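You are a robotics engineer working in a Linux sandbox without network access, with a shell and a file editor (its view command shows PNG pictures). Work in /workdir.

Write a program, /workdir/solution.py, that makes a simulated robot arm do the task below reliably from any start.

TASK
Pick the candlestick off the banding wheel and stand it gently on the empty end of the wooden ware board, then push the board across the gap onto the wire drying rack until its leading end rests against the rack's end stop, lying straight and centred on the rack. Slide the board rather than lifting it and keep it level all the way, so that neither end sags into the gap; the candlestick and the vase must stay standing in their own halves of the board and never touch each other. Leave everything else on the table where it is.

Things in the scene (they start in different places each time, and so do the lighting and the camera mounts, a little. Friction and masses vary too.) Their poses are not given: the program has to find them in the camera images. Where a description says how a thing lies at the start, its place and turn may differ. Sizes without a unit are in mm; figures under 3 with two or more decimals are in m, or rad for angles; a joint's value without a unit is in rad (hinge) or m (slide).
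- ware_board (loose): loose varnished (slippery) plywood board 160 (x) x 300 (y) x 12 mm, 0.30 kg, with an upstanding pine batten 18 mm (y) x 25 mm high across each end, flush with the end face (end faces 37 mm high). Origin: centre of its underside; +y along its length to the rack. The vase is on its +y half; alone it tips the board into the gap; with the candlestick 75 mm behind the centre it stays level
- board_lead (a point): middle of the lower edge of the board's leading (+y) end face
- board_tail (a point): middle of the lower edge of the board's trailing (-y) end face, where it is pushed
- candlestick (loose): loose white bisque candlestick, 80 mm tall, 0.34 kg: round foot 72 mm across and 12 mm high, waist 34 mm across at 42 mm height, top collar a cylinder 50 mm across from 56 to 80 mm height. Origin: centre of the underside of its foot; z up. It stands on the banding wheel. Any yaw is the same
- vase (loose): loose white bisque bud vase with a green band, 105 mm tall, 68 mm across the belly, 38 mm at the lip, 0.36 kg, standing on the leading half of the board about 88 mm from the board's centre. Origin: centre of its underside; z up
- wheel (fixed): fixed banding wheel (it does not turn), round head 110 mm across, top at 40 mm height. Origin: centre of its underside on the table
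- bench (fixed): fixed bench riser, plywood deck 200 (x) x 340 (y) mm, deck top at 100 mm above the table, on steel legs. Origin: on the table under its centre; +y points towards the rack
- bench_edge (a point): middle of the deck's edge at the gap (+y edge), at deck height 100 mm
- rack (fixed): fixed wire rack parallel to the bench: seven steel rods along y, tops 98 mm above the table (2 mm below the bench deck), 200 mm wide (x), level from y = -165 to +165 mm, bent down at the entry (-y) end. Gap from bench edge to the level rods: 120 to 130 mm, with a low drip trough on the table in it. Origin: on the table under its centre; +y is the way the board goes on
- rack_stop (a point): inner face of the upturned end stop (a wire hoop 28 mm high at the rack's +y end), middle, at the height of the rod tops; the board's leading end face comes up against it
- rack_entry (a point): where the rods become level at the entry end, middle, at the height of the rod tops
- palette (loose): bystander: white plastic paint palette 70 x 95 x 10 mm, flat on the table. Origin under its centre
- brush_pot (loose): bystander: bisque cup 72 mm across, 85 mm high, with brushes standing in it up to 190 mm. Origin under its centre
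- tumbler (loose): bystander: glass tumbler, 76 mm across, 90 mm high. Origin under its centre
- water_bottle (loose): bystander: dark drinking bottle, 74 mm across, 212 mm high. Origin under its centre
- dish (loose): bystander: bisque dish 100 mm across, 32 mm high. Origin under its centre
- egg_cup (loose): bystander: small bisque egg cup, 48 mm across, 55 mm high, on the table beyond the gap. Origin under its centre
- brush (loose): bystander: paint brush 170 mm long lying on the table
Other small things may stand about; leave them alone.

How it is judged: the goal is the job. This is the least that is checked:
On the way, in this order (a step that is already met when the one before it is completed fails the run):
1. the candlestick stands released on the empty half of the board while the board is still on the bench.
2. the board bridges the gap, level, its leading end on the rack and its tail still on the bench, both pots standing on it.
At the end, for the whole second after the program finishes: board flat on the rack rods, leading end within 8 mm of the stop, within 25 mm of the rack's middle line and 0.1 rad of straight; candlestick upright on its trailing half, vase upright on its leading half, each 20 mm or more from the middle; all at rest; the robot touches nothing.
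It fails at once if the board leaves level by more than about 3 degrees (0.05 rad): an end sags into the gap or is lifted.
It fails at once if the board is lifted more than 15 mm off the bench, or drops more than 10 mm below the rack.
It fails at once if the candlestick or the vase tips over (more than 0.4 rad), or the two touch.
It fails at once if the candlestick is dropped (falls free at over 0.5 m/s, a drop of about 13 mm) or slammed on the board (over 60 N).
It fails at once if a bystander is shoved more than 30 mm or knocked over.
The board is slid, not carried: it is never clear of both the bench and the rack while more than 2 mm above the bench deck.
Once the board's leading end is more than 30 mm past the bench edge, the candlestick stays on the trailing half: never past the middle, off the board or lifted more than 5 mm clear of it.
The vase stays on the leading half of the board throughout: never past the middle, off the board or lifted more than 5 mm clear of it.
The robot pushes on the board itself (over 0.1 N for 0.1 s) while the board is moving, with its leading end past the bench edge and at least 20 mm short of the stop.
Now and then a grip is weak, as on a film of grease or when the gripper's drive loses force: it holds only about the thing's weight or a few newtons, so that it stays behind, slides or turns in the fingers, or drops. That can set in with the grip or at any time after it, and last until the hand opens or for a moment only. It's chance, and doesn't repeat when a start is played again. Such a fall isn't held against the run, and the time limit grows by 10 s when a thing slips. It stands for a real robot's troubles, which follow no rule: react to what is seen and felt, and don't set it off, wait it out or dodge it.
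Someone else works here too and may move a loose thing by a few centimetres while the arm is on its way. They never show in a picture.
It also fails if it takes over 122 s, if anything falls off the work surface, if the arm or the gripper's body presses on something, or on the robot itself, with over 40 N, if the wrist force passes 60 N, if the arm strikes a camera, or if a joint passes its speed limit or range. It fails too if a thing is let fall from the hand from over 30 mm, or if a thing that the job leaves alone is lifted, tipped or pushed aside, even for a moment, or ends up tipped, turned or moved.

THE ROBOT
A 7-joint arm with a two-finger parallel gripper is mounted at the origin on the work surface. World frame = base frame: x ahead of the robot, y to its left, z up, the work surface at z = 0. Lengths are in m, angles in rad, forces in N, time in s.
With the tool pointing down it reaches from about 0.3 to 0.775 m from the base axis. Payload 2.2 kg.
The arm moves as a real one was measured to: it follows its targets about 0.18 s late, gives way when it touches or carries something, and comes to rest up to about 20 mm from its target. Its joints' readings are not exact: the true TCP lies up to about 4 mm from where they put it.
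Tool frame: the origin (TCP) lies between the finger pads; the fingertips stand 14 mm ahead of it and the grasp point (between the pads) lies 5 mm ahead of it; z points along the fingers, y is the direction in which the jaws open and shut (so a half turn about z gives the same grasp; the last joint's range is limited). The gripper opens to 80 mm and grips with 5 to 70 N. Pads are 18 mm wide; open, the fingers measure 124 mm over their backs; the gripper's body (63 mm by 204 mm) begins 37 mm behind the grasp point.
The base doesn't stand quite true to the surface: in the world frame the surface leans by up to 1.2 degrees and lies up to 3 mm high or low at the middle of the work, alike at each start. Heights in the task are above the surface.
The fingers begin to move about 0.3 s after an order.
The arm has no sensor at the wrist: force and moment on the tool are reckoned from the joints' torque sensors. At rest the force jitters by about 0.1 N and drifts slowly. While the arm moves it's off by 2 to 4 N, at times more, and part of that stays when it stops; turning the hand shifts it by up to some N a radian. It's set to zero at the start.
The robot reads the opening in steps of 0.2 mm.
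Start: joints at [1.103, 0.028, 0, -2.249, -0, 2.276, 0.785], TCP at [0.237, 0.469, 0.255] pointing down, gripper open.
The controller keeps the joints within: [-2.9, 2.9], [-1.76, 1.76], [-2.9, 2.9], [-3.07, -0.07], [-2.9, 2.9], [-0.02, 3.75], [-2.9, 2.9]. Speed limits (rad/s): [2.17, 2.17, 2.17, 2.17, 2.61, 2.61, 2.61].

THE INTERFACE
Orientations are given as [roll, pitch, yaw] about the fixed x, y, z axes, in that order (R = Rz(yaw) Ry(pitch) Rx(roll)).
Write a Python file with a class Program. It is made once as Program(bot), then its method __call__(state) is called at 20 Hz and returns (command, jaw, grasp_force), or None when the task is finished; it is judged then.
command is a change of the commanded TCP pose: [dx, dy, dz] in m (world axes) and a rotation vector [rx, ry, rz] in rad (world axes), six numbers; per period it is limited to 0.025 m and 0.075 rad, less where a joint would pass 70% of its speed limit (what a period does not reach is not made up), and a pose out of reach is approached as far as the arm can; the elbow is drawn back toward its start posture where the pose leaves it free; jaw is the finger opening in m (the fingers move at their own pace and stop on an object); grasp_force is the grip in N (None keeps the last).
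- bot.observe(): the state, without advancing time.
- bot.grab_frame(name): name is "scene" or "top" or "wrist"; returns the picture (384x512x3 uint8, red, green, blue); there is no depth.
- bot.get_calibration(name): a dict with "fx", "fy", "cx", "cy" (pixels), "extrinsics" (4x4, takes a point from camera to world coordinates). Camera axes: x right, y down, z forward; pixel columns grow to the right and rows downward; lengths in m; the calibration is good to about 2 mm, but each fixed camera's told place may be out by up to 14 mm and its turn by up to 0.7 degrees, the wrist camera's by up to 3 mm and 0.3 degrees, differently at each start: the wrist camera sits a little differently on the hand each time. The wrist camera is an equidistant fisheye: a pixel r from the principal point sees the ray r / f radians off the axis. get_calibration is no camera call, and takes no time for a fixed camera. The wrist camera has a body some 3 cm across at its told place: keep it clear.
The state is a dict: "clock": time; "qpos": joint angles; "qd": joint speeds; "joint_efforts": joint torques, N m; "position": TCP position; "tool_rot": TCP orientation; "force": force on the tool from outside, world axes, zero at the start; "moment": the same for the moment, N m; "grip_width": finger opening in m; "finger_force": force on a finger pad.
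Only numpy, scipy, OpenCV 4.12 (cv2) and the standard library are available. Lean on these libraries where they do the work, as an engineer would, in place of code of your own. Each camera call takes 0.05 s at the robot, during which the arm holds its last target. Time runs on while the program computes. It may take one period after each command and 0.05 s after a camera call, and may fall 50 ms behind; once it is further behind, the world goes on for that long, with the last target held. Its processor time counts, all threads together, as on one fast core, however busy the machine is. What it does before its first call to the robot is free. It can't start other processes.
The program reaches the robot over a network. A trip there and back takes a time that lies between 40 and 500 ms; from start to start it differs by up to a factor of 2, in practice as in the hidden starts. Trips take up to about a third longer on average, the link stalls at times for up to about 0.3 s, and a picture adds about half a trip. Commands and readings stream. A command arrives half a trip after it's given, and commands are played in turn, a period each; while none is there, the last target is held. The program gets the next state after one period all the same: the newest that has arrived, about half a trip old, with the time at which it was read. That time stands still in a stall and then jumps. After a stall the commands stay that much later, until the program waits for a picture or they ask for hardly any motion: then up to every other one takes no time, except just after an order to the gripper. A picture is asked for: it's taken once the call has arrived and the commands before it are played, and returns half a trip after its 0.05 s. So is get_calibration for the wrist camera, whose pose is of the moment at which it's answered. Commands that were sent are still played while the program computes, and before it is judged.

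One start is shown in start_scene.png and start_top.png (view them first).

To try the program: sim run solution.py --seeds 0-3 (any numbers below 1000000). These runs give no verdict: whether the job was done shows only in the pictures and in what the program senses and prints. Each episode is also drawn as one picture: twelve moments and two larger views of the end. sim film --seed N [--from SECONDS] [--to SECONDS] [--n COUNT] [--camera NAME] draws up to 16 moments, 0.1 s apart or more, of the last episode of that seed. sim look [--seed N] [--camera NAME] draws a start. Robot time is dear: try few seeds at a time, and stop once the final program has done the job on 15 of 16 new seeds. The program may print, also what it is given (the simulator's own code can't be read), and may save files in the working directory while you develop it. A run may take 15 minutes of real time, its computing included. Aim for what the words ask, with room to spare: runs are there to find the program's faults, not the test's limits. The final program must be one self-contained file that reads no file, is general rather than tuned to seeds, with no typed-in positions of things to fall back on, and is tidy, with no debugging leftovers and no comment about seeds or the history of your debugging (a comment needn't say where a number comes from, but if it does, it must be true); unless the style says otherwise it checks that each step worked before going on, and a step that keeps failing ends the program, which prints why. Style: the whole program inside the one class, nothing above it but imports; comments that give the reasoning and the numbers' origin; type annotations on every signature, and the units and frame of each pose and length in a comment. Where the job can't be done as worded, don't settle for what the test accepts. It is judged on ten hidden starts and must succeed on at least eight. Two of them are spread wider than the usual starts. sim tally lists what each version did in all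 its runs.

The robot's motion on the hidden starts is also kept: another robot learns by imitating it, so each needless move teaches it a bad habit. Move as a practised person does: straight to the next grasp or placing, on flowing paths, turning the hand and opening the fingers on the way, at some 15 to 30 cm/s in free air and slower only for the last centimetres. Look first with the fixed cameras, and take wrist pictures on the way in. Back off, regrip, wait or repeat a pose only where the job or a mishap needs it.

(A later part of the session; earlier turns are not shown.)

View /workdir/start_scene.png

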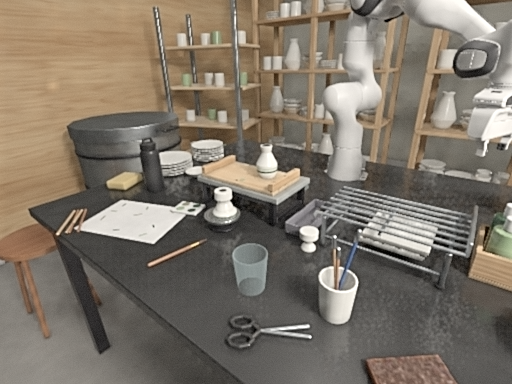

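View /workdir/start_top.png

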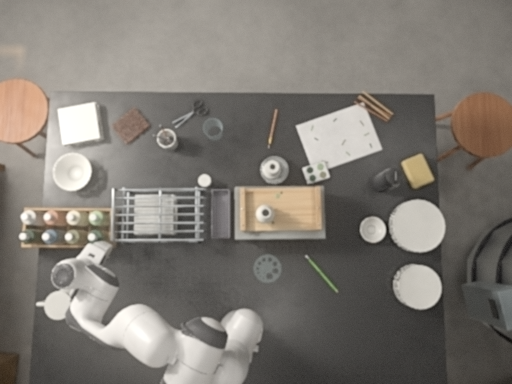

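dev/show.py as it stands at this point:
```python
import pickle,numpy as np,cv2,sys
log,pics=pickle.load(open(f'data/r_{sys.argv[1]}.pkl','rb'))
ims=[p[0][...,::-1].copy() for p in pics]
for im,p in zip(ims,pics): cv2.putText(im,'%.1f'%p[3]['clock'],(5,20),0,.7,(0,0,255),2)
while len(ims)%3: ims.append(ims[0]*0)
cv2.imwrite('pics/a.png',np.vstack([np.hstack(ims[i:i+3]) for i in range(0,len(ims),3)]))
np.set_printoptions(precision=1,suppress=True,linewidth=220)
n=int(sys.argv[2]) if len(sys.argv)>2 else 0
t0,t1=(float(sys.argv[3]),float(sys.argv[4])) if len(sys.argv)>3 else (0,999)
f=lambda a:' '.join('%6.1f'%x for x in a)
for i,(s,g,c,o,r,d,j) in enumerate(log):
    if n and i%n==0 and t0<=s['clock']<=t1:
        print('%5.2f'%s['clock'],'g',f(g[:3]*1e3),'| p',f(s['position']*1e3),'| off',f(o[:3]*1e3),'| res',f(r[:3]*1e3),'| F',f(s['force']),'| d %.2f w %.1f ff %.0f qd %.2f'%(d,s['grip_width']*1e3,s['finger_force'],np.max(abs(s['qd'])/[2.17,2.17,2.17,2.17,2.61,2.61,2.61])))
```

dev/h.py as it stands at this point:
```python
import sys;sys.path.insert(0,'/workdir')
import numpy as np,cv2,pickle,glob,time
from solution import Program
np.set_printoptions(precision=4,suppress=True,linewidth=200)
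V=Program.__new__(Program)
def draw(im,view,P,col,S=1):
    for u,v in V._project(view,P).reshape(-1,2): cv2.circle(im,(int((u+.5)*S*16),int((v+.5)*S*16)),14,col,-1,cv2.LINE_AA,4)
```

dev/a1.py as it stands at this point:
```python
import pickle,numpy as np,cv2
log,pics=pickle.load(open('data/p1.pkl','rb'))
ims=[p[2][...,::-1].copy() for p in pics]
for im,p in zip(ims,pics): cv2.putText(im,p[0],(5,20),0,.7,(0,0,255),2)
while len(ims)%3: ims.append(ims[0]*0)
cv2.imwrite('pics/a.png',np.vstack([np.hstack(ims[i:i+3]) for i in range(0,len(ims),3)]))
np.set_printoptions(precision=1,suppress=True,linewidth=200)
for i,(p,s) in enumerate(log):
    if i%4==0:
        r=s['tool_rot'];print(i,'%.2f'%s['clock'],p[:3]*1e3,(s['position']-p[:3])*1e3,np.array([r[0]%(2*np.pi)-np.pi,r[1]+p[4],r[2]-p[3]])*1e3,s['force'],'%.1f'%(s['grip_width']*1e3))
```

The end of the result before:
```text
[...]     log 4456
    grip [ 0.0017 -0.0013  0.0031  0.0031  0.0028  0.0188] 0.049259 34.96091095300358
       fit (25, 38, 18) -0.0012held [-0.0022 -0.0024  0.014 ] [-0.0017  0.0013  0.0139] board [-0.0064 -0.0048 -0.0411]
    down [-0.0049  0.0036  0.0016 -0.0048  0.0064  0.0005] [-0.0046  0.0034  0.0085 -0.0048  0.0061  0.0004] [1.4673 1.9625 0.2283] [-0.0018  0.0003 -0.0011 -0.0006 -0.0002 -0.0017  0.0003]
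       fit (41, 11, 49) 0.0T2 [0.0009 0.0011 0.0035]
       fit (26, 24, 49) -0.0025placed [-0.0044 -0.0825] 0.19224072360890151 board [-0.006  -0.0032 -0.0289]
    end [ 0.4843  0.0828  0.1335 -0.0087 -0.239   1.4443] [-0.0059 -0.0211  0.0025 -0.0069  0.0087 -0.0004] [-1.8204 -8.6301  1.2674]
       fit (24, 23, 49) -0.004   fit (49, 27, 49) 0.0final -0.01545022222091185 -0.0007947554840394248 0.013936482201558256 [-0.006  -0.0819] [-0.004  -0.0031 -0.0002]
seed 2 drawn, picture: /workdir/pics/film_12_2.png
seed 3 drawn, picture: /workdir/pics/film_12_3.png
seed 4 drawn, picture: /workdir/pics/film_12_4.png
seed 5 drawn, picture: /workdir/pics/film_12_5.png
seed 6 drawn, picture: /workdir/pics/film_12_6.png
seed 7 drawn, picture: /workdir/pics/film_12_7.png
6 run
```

```bash
cd /workdir; python3 dev/show.py 78033 2 7 11 | cut -c1-200
for s in $(seq 60 179); do f=$(sim look --seed $s --camera top | cut -d' ' -f2); mv $f pics/top_$s.png; done
cat > dev/t8.py <<'E'
from h import *
import io,contextlib
c=pickle.load(open(sorted(glob.glob('data/p0*'))[0],'rb'))['top_c']
rows=[]
for s in range(180):
    im=cv2.imread(f'pics/top_{s}.png');v=V._view(im[...,::-1],c,False)
    with contextlib.redirect_stdout(io.StringIO()): b=V._search_board(v)
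    r=V._find_rack(v,b);d=V.dbg
    step=.0015;x,y=V._grid((-.36,.36),(-.33,.36),step);P=V._world(b,x,y,.12)
    g,gr=V._sample(v,P,'grey','green');rad=np.hypot(*V._grid((-.021,.021),(-.021,.021),step))
    core=(rad<.005).astype(np.uint8);rk=((rad>.015)&(rad<.02)).astype(np.uint8);ring=cv2.erode(g,rk)
    S=(ring-cv2.dilate(g,core))/(ring+30);S[(abs(x)<.09)&(abs(y)<.15)]=0
    tc=cv2.filter2D(gr,-1,core/core.sum());tr=cv2.filter2D(gr,-1,rk/rk.sum());med=np.median(gr)
    S1=S*(y>-.04)*(x>0);i=np.unravel_index(S1.argmax(),S.shape);S2=S*(np.hypot(x-x[i],y-y[i])>.02);j=np.unravel_index(S2.argmax(),S.shape)
    rows.append([S[i],tc[i]-med,tc[i]-tr[i],S[j],tc[j]-med,tc[j]-tr[j],*d,*V._local(r,b),b[2]-r[2],*V._find_vase(v,b),np.hypot(*P[i][:2]),x[i],y[i]])
R=np.array(rows);print(R.min(0));print(R.max(0));print(R[np.argsort(-(R[:,3]-5*np.maximum(R[:,4]-.02,0)))[:8],:6]);print(np.argsort(R[:,7]/R[:,8])[:5],np.sort(R[:,7]/R[:,8])[:5])
E
python3 dev/t8.py
```

```text
 7.00 g  684.4 -133.6  102.7 | p  685.9 -135.6  106.7 | off   -1.0    2.7   -4.6 | res    0.8   -0.6    2.8 | F   -0.8   -1.5    1.4 | d 0.55 w 79.9 ff 0 qd 0.02
 7.12 g  684.4 -133.6  102.7 | p  686.2 -135.2  106.5 | off   -1.0    2.7   -4.6 | res    1.3   -0.6    3.4 | F   -0.8   -2.1    1.1 | d 0.55 w 79.9 ff 0 qd 0.02
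 7.18 g  684.4 -133.6  102.7 | p  686.4 -135.1  106.5 | off   -1.0    2.7   -4.6 | res    1.5   -0.6    3.4 | F   -0.7   -2.0    1.1 | d 0.55 w 79.9 ff 0 qd 0.02
 7.24 g  684.4 -133.6  102.7 | p  686.5 -134.9  106.3 | off   -1.0    2.7   -4.6 | res    1.7   -0.6    3.3 | F   -0.4   -2.2    1.0 | d 0.55 w 78.8 ff 0 qd 0.02
 7.42 g  684.4 -133.6  102.7 | p  686.6 -134.6  105.8 | off   -1.0    2.7   -4.6 | res    2.0   -0.8    2.9 | F   -0.9   -2.2    0.9 | d 0.55 w 63.6 ff 0 qd 0.02
 7.50 g  684.4 -133.6  102.7 | p  686.5 -134.5  105.6 | off   -1.0    2.7   -4.6 | res    2.0   -0.8    2.7 | F   -0.9   -2.4    0.6 | d 0.55 w 55.2 ff 0 qd 0.02
 7.62 g  684.4 -133.6   98.4 | p  686.6 -134.4  105.4 | off   -0.6    2.6   -8.2 | res    1.9   -0.7    6.9 | F   -1.6   -2.3    3.0 | d 0.55 w 49.3 ff 35 qd 0.01
 7.73 g  684.4 -133.6  102.4 | p  686.6 -134.4  105.4 | off   -0.3    2.4   -7.0 | res    1.6   -0.6    5.6 | F   -0.9   -2.4    1.6 | d 0.55 w 49.3 ff 35 qd 0.01
 7.83 g  684.4 -133.6  112.4 | p  686.6 -134.4  105.3 | off    0.0    2.3   -6.1 | res    1.3   -0.5    4.5 | F   -1.3   -2.1    2.0 | d 0.55 w 49.3 ff 26 qd 0.01
 7.90 g  684.4 -133.6  128.4 | p  686.7 -134.4  105.3 | off    0.3    2.2   -5.3 | res    1.1   -0.4    3.6 | F   -1.3   -2.2    2.0 | d 0.55 w 49.3 ff 26 qd 0.01
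 7.96 g  684.4 -133.6  147.7 | p  686.7 -134.4  105.2 | off    0.5    2.2   -4.7 | res    0.9   -0.3    2.9 | F   -1.1   -2.2    2.0 | d 0.55 w 49.3 ff 26 qd 0.01
 8.14 g  684.4 -133.6  167.7 | p  686.8 -134.5  105.2 | off    0.6    2.1   -4.2 | res    1.1   -0.4    2.4 | F   -1.3   -2.2    1.8 | d 0.55 w 49.3 ff 26 qd 0.01
 8.21 g  684.3 -134.2  187.2 | p  686.9 -134.5  105.1 | off    0.8    2.0   -3.9 | res    1.0   -0.4    1.2 | F   -1.3   -2.3    1.5 | d 0.55 w 49.3 ff 26 qd 0.01
 8.32 g  683.5 -138.2  203.6 | p  686.9 -134.6  105.4 | off    1.1    2.0   -4.0 | res    1.2   -0.5   -2.3 | F   -1.1   -2.7   -2.2 | d 0.55 w 49.3 ff 26 qd 0.01
 8.42 g  681.6 -148.5  214.2 | p  687.9 -135.1  108.6 | off    1.4    1.8   -4.1 | res    2.2   -1.0   -6.0 | F   -1.2   -2.8   -5.4 | d 0.56 w 49.3 ff 26 qd 0.04
 8.52 g  678.4 -165.4  218.9 | p  689.6 -135.3  118.5 | off    2.1    1.6   -4.1 | res    3.6   -1.1   -6.0 | F   -0.9   -1.9   -7.6 | d 0.58 w 49.3 ff 26 qd 0.10
 8.62 g  674.5 -186.2  220.1 | p  690.2 -135.1  135.7 | off    2.8    1.4   -4.1 | res    3.7   -0.8   -2.8 | F    0.3   -1.3   -5.4 | d 0.59 w 44.7 ff 0 qd 0.16
 8.74 g  674.5 -186.2  220.1 | p  690.1 -134.9  165.4 | off    2.8    1.4   -4.1 | res    3.5   -0.4    4.5 | F   -1.0    0.0   -3.2 | d 0.59 w 19.7 ff 0 qd 0.19
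 8.84 g  674.5 -186.2  220.1 | p  688.5 -135.7  189.0 | off    2.8    1.4   -4.1 | res    2.3    0.1    9.7 | F    0.2   -1.0   -2.7 | d 0.59 w 3.4 ff 0 qd 0.16
 8.93 g  674.5 -186.2  220.1 | p  686.1 -139.3  206.2 | off    2.8    1.4   -4.1 | res    0.8    0.0   12.0 | F    0.4    0.1   -2.4 | d 0.59 w 0.5 ff 0 qd 0.14
 9.01 g  674.5 -186.2  220.1 | p  683.5 -146.0  215.6 | off    2.8    1.4   -4.1 | res   -0.5   -1.0   11.5 | F    1.8   -0.0   -1.9 | d 0.59 w 0.5 ff 0 qd 0.28
 9.11 g  674.5 -186.2  220.1 | p  678.9 -161.4  221.2 | off    2.8    1.4   -4.1 | res   -2.3   -4.6    8.1 | F    0.9    0.5   -1.7 | d 0.59 w 0.5 ff 0 qd 0.42
 9.21 g  674.5 -186.2  220.1 | p  673.8 -179.6  221.4 | off    2.8    1.4   -4.1 | res   -4.4   -9.9    3.5 | F   -1.2   -2.3   -2.0 | d 0.59 w 0.5 ff 0 qd 0.21
 9.33 g  674.5 -186.2  220.1 | p  670.3 -191.2  221.1 | off    2.8    1.4   -4.1 | res   -5.3   -9.7    1.3 | F   -1.4   -1.7   -1.8 | d 0.59 w 0.5 ff 0 qd 0.05
 9.38 g  674.5 -186.2  220.1 | p  670.1 -191.7  221.1 | off    2.8    1.4   -4.1 | res   -4.9   -7.7    1.1 | F   -1.4   -1.5   -2.3 | d 0.59 w 2.0 ff 0 qd 0.02
 9.48 g  674.5 -186.2  220.1 | p  670.9 -188.7  221.1 | off    2.8    1.4   -4.1 | res   -3.6   -2.6    1.0 | F   -1.4   -2.4   -1.8 | d 0.59 w 11.3 ff 0 qd 0.03
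 9.61 g  674.5 -186.2  220.1 | p  671.9 -185.2  221.0 | off    2.8    1.4   -4.1 | res   -2.6    1.0    0.9 | F   -1.0   -2.6   -1.4 | d 0.59 w 23.6 ff 0 qd 0.01
 9.70 g  674.5 -186.2  220.1 | p  672.1 -184.5  221.0 | off    2.8    1.4   -4.1 | res   -2.4    1.7    0.9 | F   -1.0   -2.7   -1.4 | d 0.59 w 32.7 ff 0 qd 0.00
 9.80 g  674.5 -186.2  220.1 | p  672.0 -184.5  221.0 | off    2.8    1.4   -4.1 | res   -2.4    1.7    0.9 | F   -0.9   -2.7   -1.4 | d 0.59 w 42.7 ff 0 qd 0.00
 9.90 g  674.5 -186.2  220.1 | p  672.0 -184.5  221.0 | off    2.8    1.4   -4.1 | res   -2.5    1.6    0.9 | F   -0.9   -2.7   -1.4 | d 0.59 w 52.7 ff 0 qd 0.00
10.03 g  672.2 -184.0  220.7 | p  672.0 -184.6  221.0 | off    0.4    3.0   -3.3 | res   -0.0   -0.0   -0.0 | F   -0.9   -2.7   -1.3 | d 0.59 w 65.4 ff 0 qd 0.00
10.10 g  673.5 -180.7  219.0 | p  672.0 -184.6  221.0 | off    0.4    3.0   -3.3 | res   -0.0   -0.0   -0.0 | F   -0.8   -2.5   -1.4 | d 0.59 w 72.9 ff 0 qd 0.00
10.22 g  676.6 -172.3  214.5 | p  672.0 -184.6  221.0 | off    0.4    3.0   -3.3 | res   -0.0   -0.0    0.0 | F   -0.9   -2.6   -1.3 | d 0.59 w 79.4 ff 0 qd 0.00
10.31 g  681.4 -159.5  207.8 | p  672.0 -184.7  221.0 | off    0.4    3.0   -3.3 | res   -0.0   -0.1   -0.0 | F   -0.9   -2.6   -1.4 | d 0.59 w 79.9 ff 0 qd 0.00
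10.41 g  686.1 -146.8  201.2 | p  672.0 -184.7  221.0 | off    0.4    2.9   -3.3 | res   -0.0   -0.1    0.0 | F   -1.0   -2.6   -1.4 | d 0.59 w 79.9 ff 0 qd 0.00
10.52 g  689.1 -138.7  196.9 | p  672.1 -184.5  221.0 | off    0.4    2.9   -3.2 | res   -0.0   -0.0    0.1 | F   -1.1   -2.7   -1.2 | d 0.59 w 79.9 ff 0 qd 0.00
10.59 g  690.2 -135.5  195.3 | p  672.2 -183.8  220.9 | off    0.3    2.9   -3.2 | res   -0.1    0.0    0.3 | F   -1.1   -2.5   -1.3 | d 0.59 w 79.9 ff 0 qd 0.01
10.65 g  690.4 -135.0  195.0 | p  672.4 -182.7  220.5 | off    0.3    2.9   -3.1 | res   -0.2    0.1    0.4 | F   -1.0   -3.0   -1.6 | d 0.59 w 79.9 ff 0 qd 0.06
10.74 g  690.4 -135.0  195.0 | p  673.2 -178.4  218.4 | off    0.3    2.9   -3.1 | res   -0.8    0.6    0.2 | F   -0.4   -4.5   -1.2 | d 0.59 w 79.9 ff 0 qd 0.17
10.91 g  690.4 -135.0  195.0 | p  676.6 -158.8  208.9 | off    0.3    2.9   -3.1 | res   -2.5    6.3   -2.0 | F   -0.8   -3.0    0.1 | d 0.59 w 79.9 ff 0 qd 0.27
[ 0.4131  0.0048 -0.0011  0.0871 -0.0153 -0.0046 26.2128  8.9197  6.0029 -0.0224 -0.5254 -0.07   -0.036   0.02    0.5747  0.132  -0.012 ]
[  0.5137   0.0226   0.0205   0.4731   0.1298   0.1106 100.1031  28.8014  12.3178   0.0216  -0.4409   0.07     0.034    0.09     0.7201   0.2145   0.1755]
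[[ 0.4717  0.0163  0.015   0.4241  0.0005  0.0058]
 [ 0.4726  0.0115  0.0077  0.3552 -0.0003  0.0041]
 [ 0.451   0.0106  0.0056  0.3175  0.0036  0.0009]
 [ 0.4658  0.0116  0.0072  0.2967  0.0024  0.0001]
 [ 0.4738  0.0204  0.017   0.2612  0.0004  0.0036]
 [ 0.4516  0.0066 -0.0003  0.2555  0.022  -0.0046]
 [ 0.4757  0.0123  0.0098  0.2644  0.0239  0.0013]
 [ 0.4642  0.0164  0.0137  0.2273  0.0154 -0.0046]]
[ 67  76 155 143  95] [1.0204 1.0497 1.0598 1.079  1.1362]
```

```bash
cd /workdir; cat >> dev/t8.py <<'E'
out=[]
for s in [67,76,155,143,95,int(R[:,10].argmin())]+list(np.argsort(-(R[:,3]-5*np.maximum(R[:,4]-.02,0)))[:4]):
    im=cv2.imread(f'pics/top_{s}.png');v=V._view(im[...,::-1],c,False)
    with contextlib.redirect_stdout(io.StringIO()): b=V._search_board(v)
    r=V._find_rack(v,b);print(s,R[s,6:12])
    o=cv2.resize(im,None,fx=3,fy=3,interpolation=cv2.INTER_CUBIC)
    x,y=np.meshgrid(np.arange(-3,4)*.032,[-.165,0]);draw(o,v,V._world(r,x,y,.095),(0,0,255),3);draw(o,v,V._world(r,x,.168,.123),(255,0,0),3)
    x,y=V._grid((-.36,.36),(-.33,.36),step);P=V._world(b,x,y,.12);S=V._socket_scores(v,P,step);S[(abs(x)<.09)&(abs(y)<.15)]=0
    for u,w in V._project(v,P[S>.25]): cv2.circle(o,(int(u*3),int(w*3)),12,(0,255,0),1)
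    cv2.putText(o,str(s),(320,400),0,1,(0,255,255),2);out.append(o[360:800,300:1250])
cv2.imwrite('pics/a.png',np.vstack([np.hstack(out[i:i+2]) for i in range(0,10,2)]))
E
python3 dev/t8.py | tail -10
```

View /workdir/pics/a.png

```text
67 [67.9761 10.8017 10.5862  0.0092 -0.4549  0.02  ]
76 [66.617  11.3333 10.7966  0.001  -0.5254 -0.05  ]
155 [64.479   9.9028  9.3437 -0.0052 -0.4409 -0.02  ]
143 [60.5728  9.8207  9.1017 -0.007  -0.4694  0.05  ]
95 [41.9149  9.5475  8.4029 -0.0036 -0.4686  0.04  ]
76 [66.617  11.3333 10.7966  0.001  -0.5254 -0.05  ]
114 [57.5826 15.252   8.2229  0.0022 -0.4799  0.07  ]
0 [43.0379 15.0124  7.5654  0.007  -0.4814 -0.05  ]
40 [54.5253 14.8596  8.2678  0.0002 -0.4738 -0.03  ]
50 [43.9668 17.3067  9.8682  0.0002 -0.4769  0.07  ]
```

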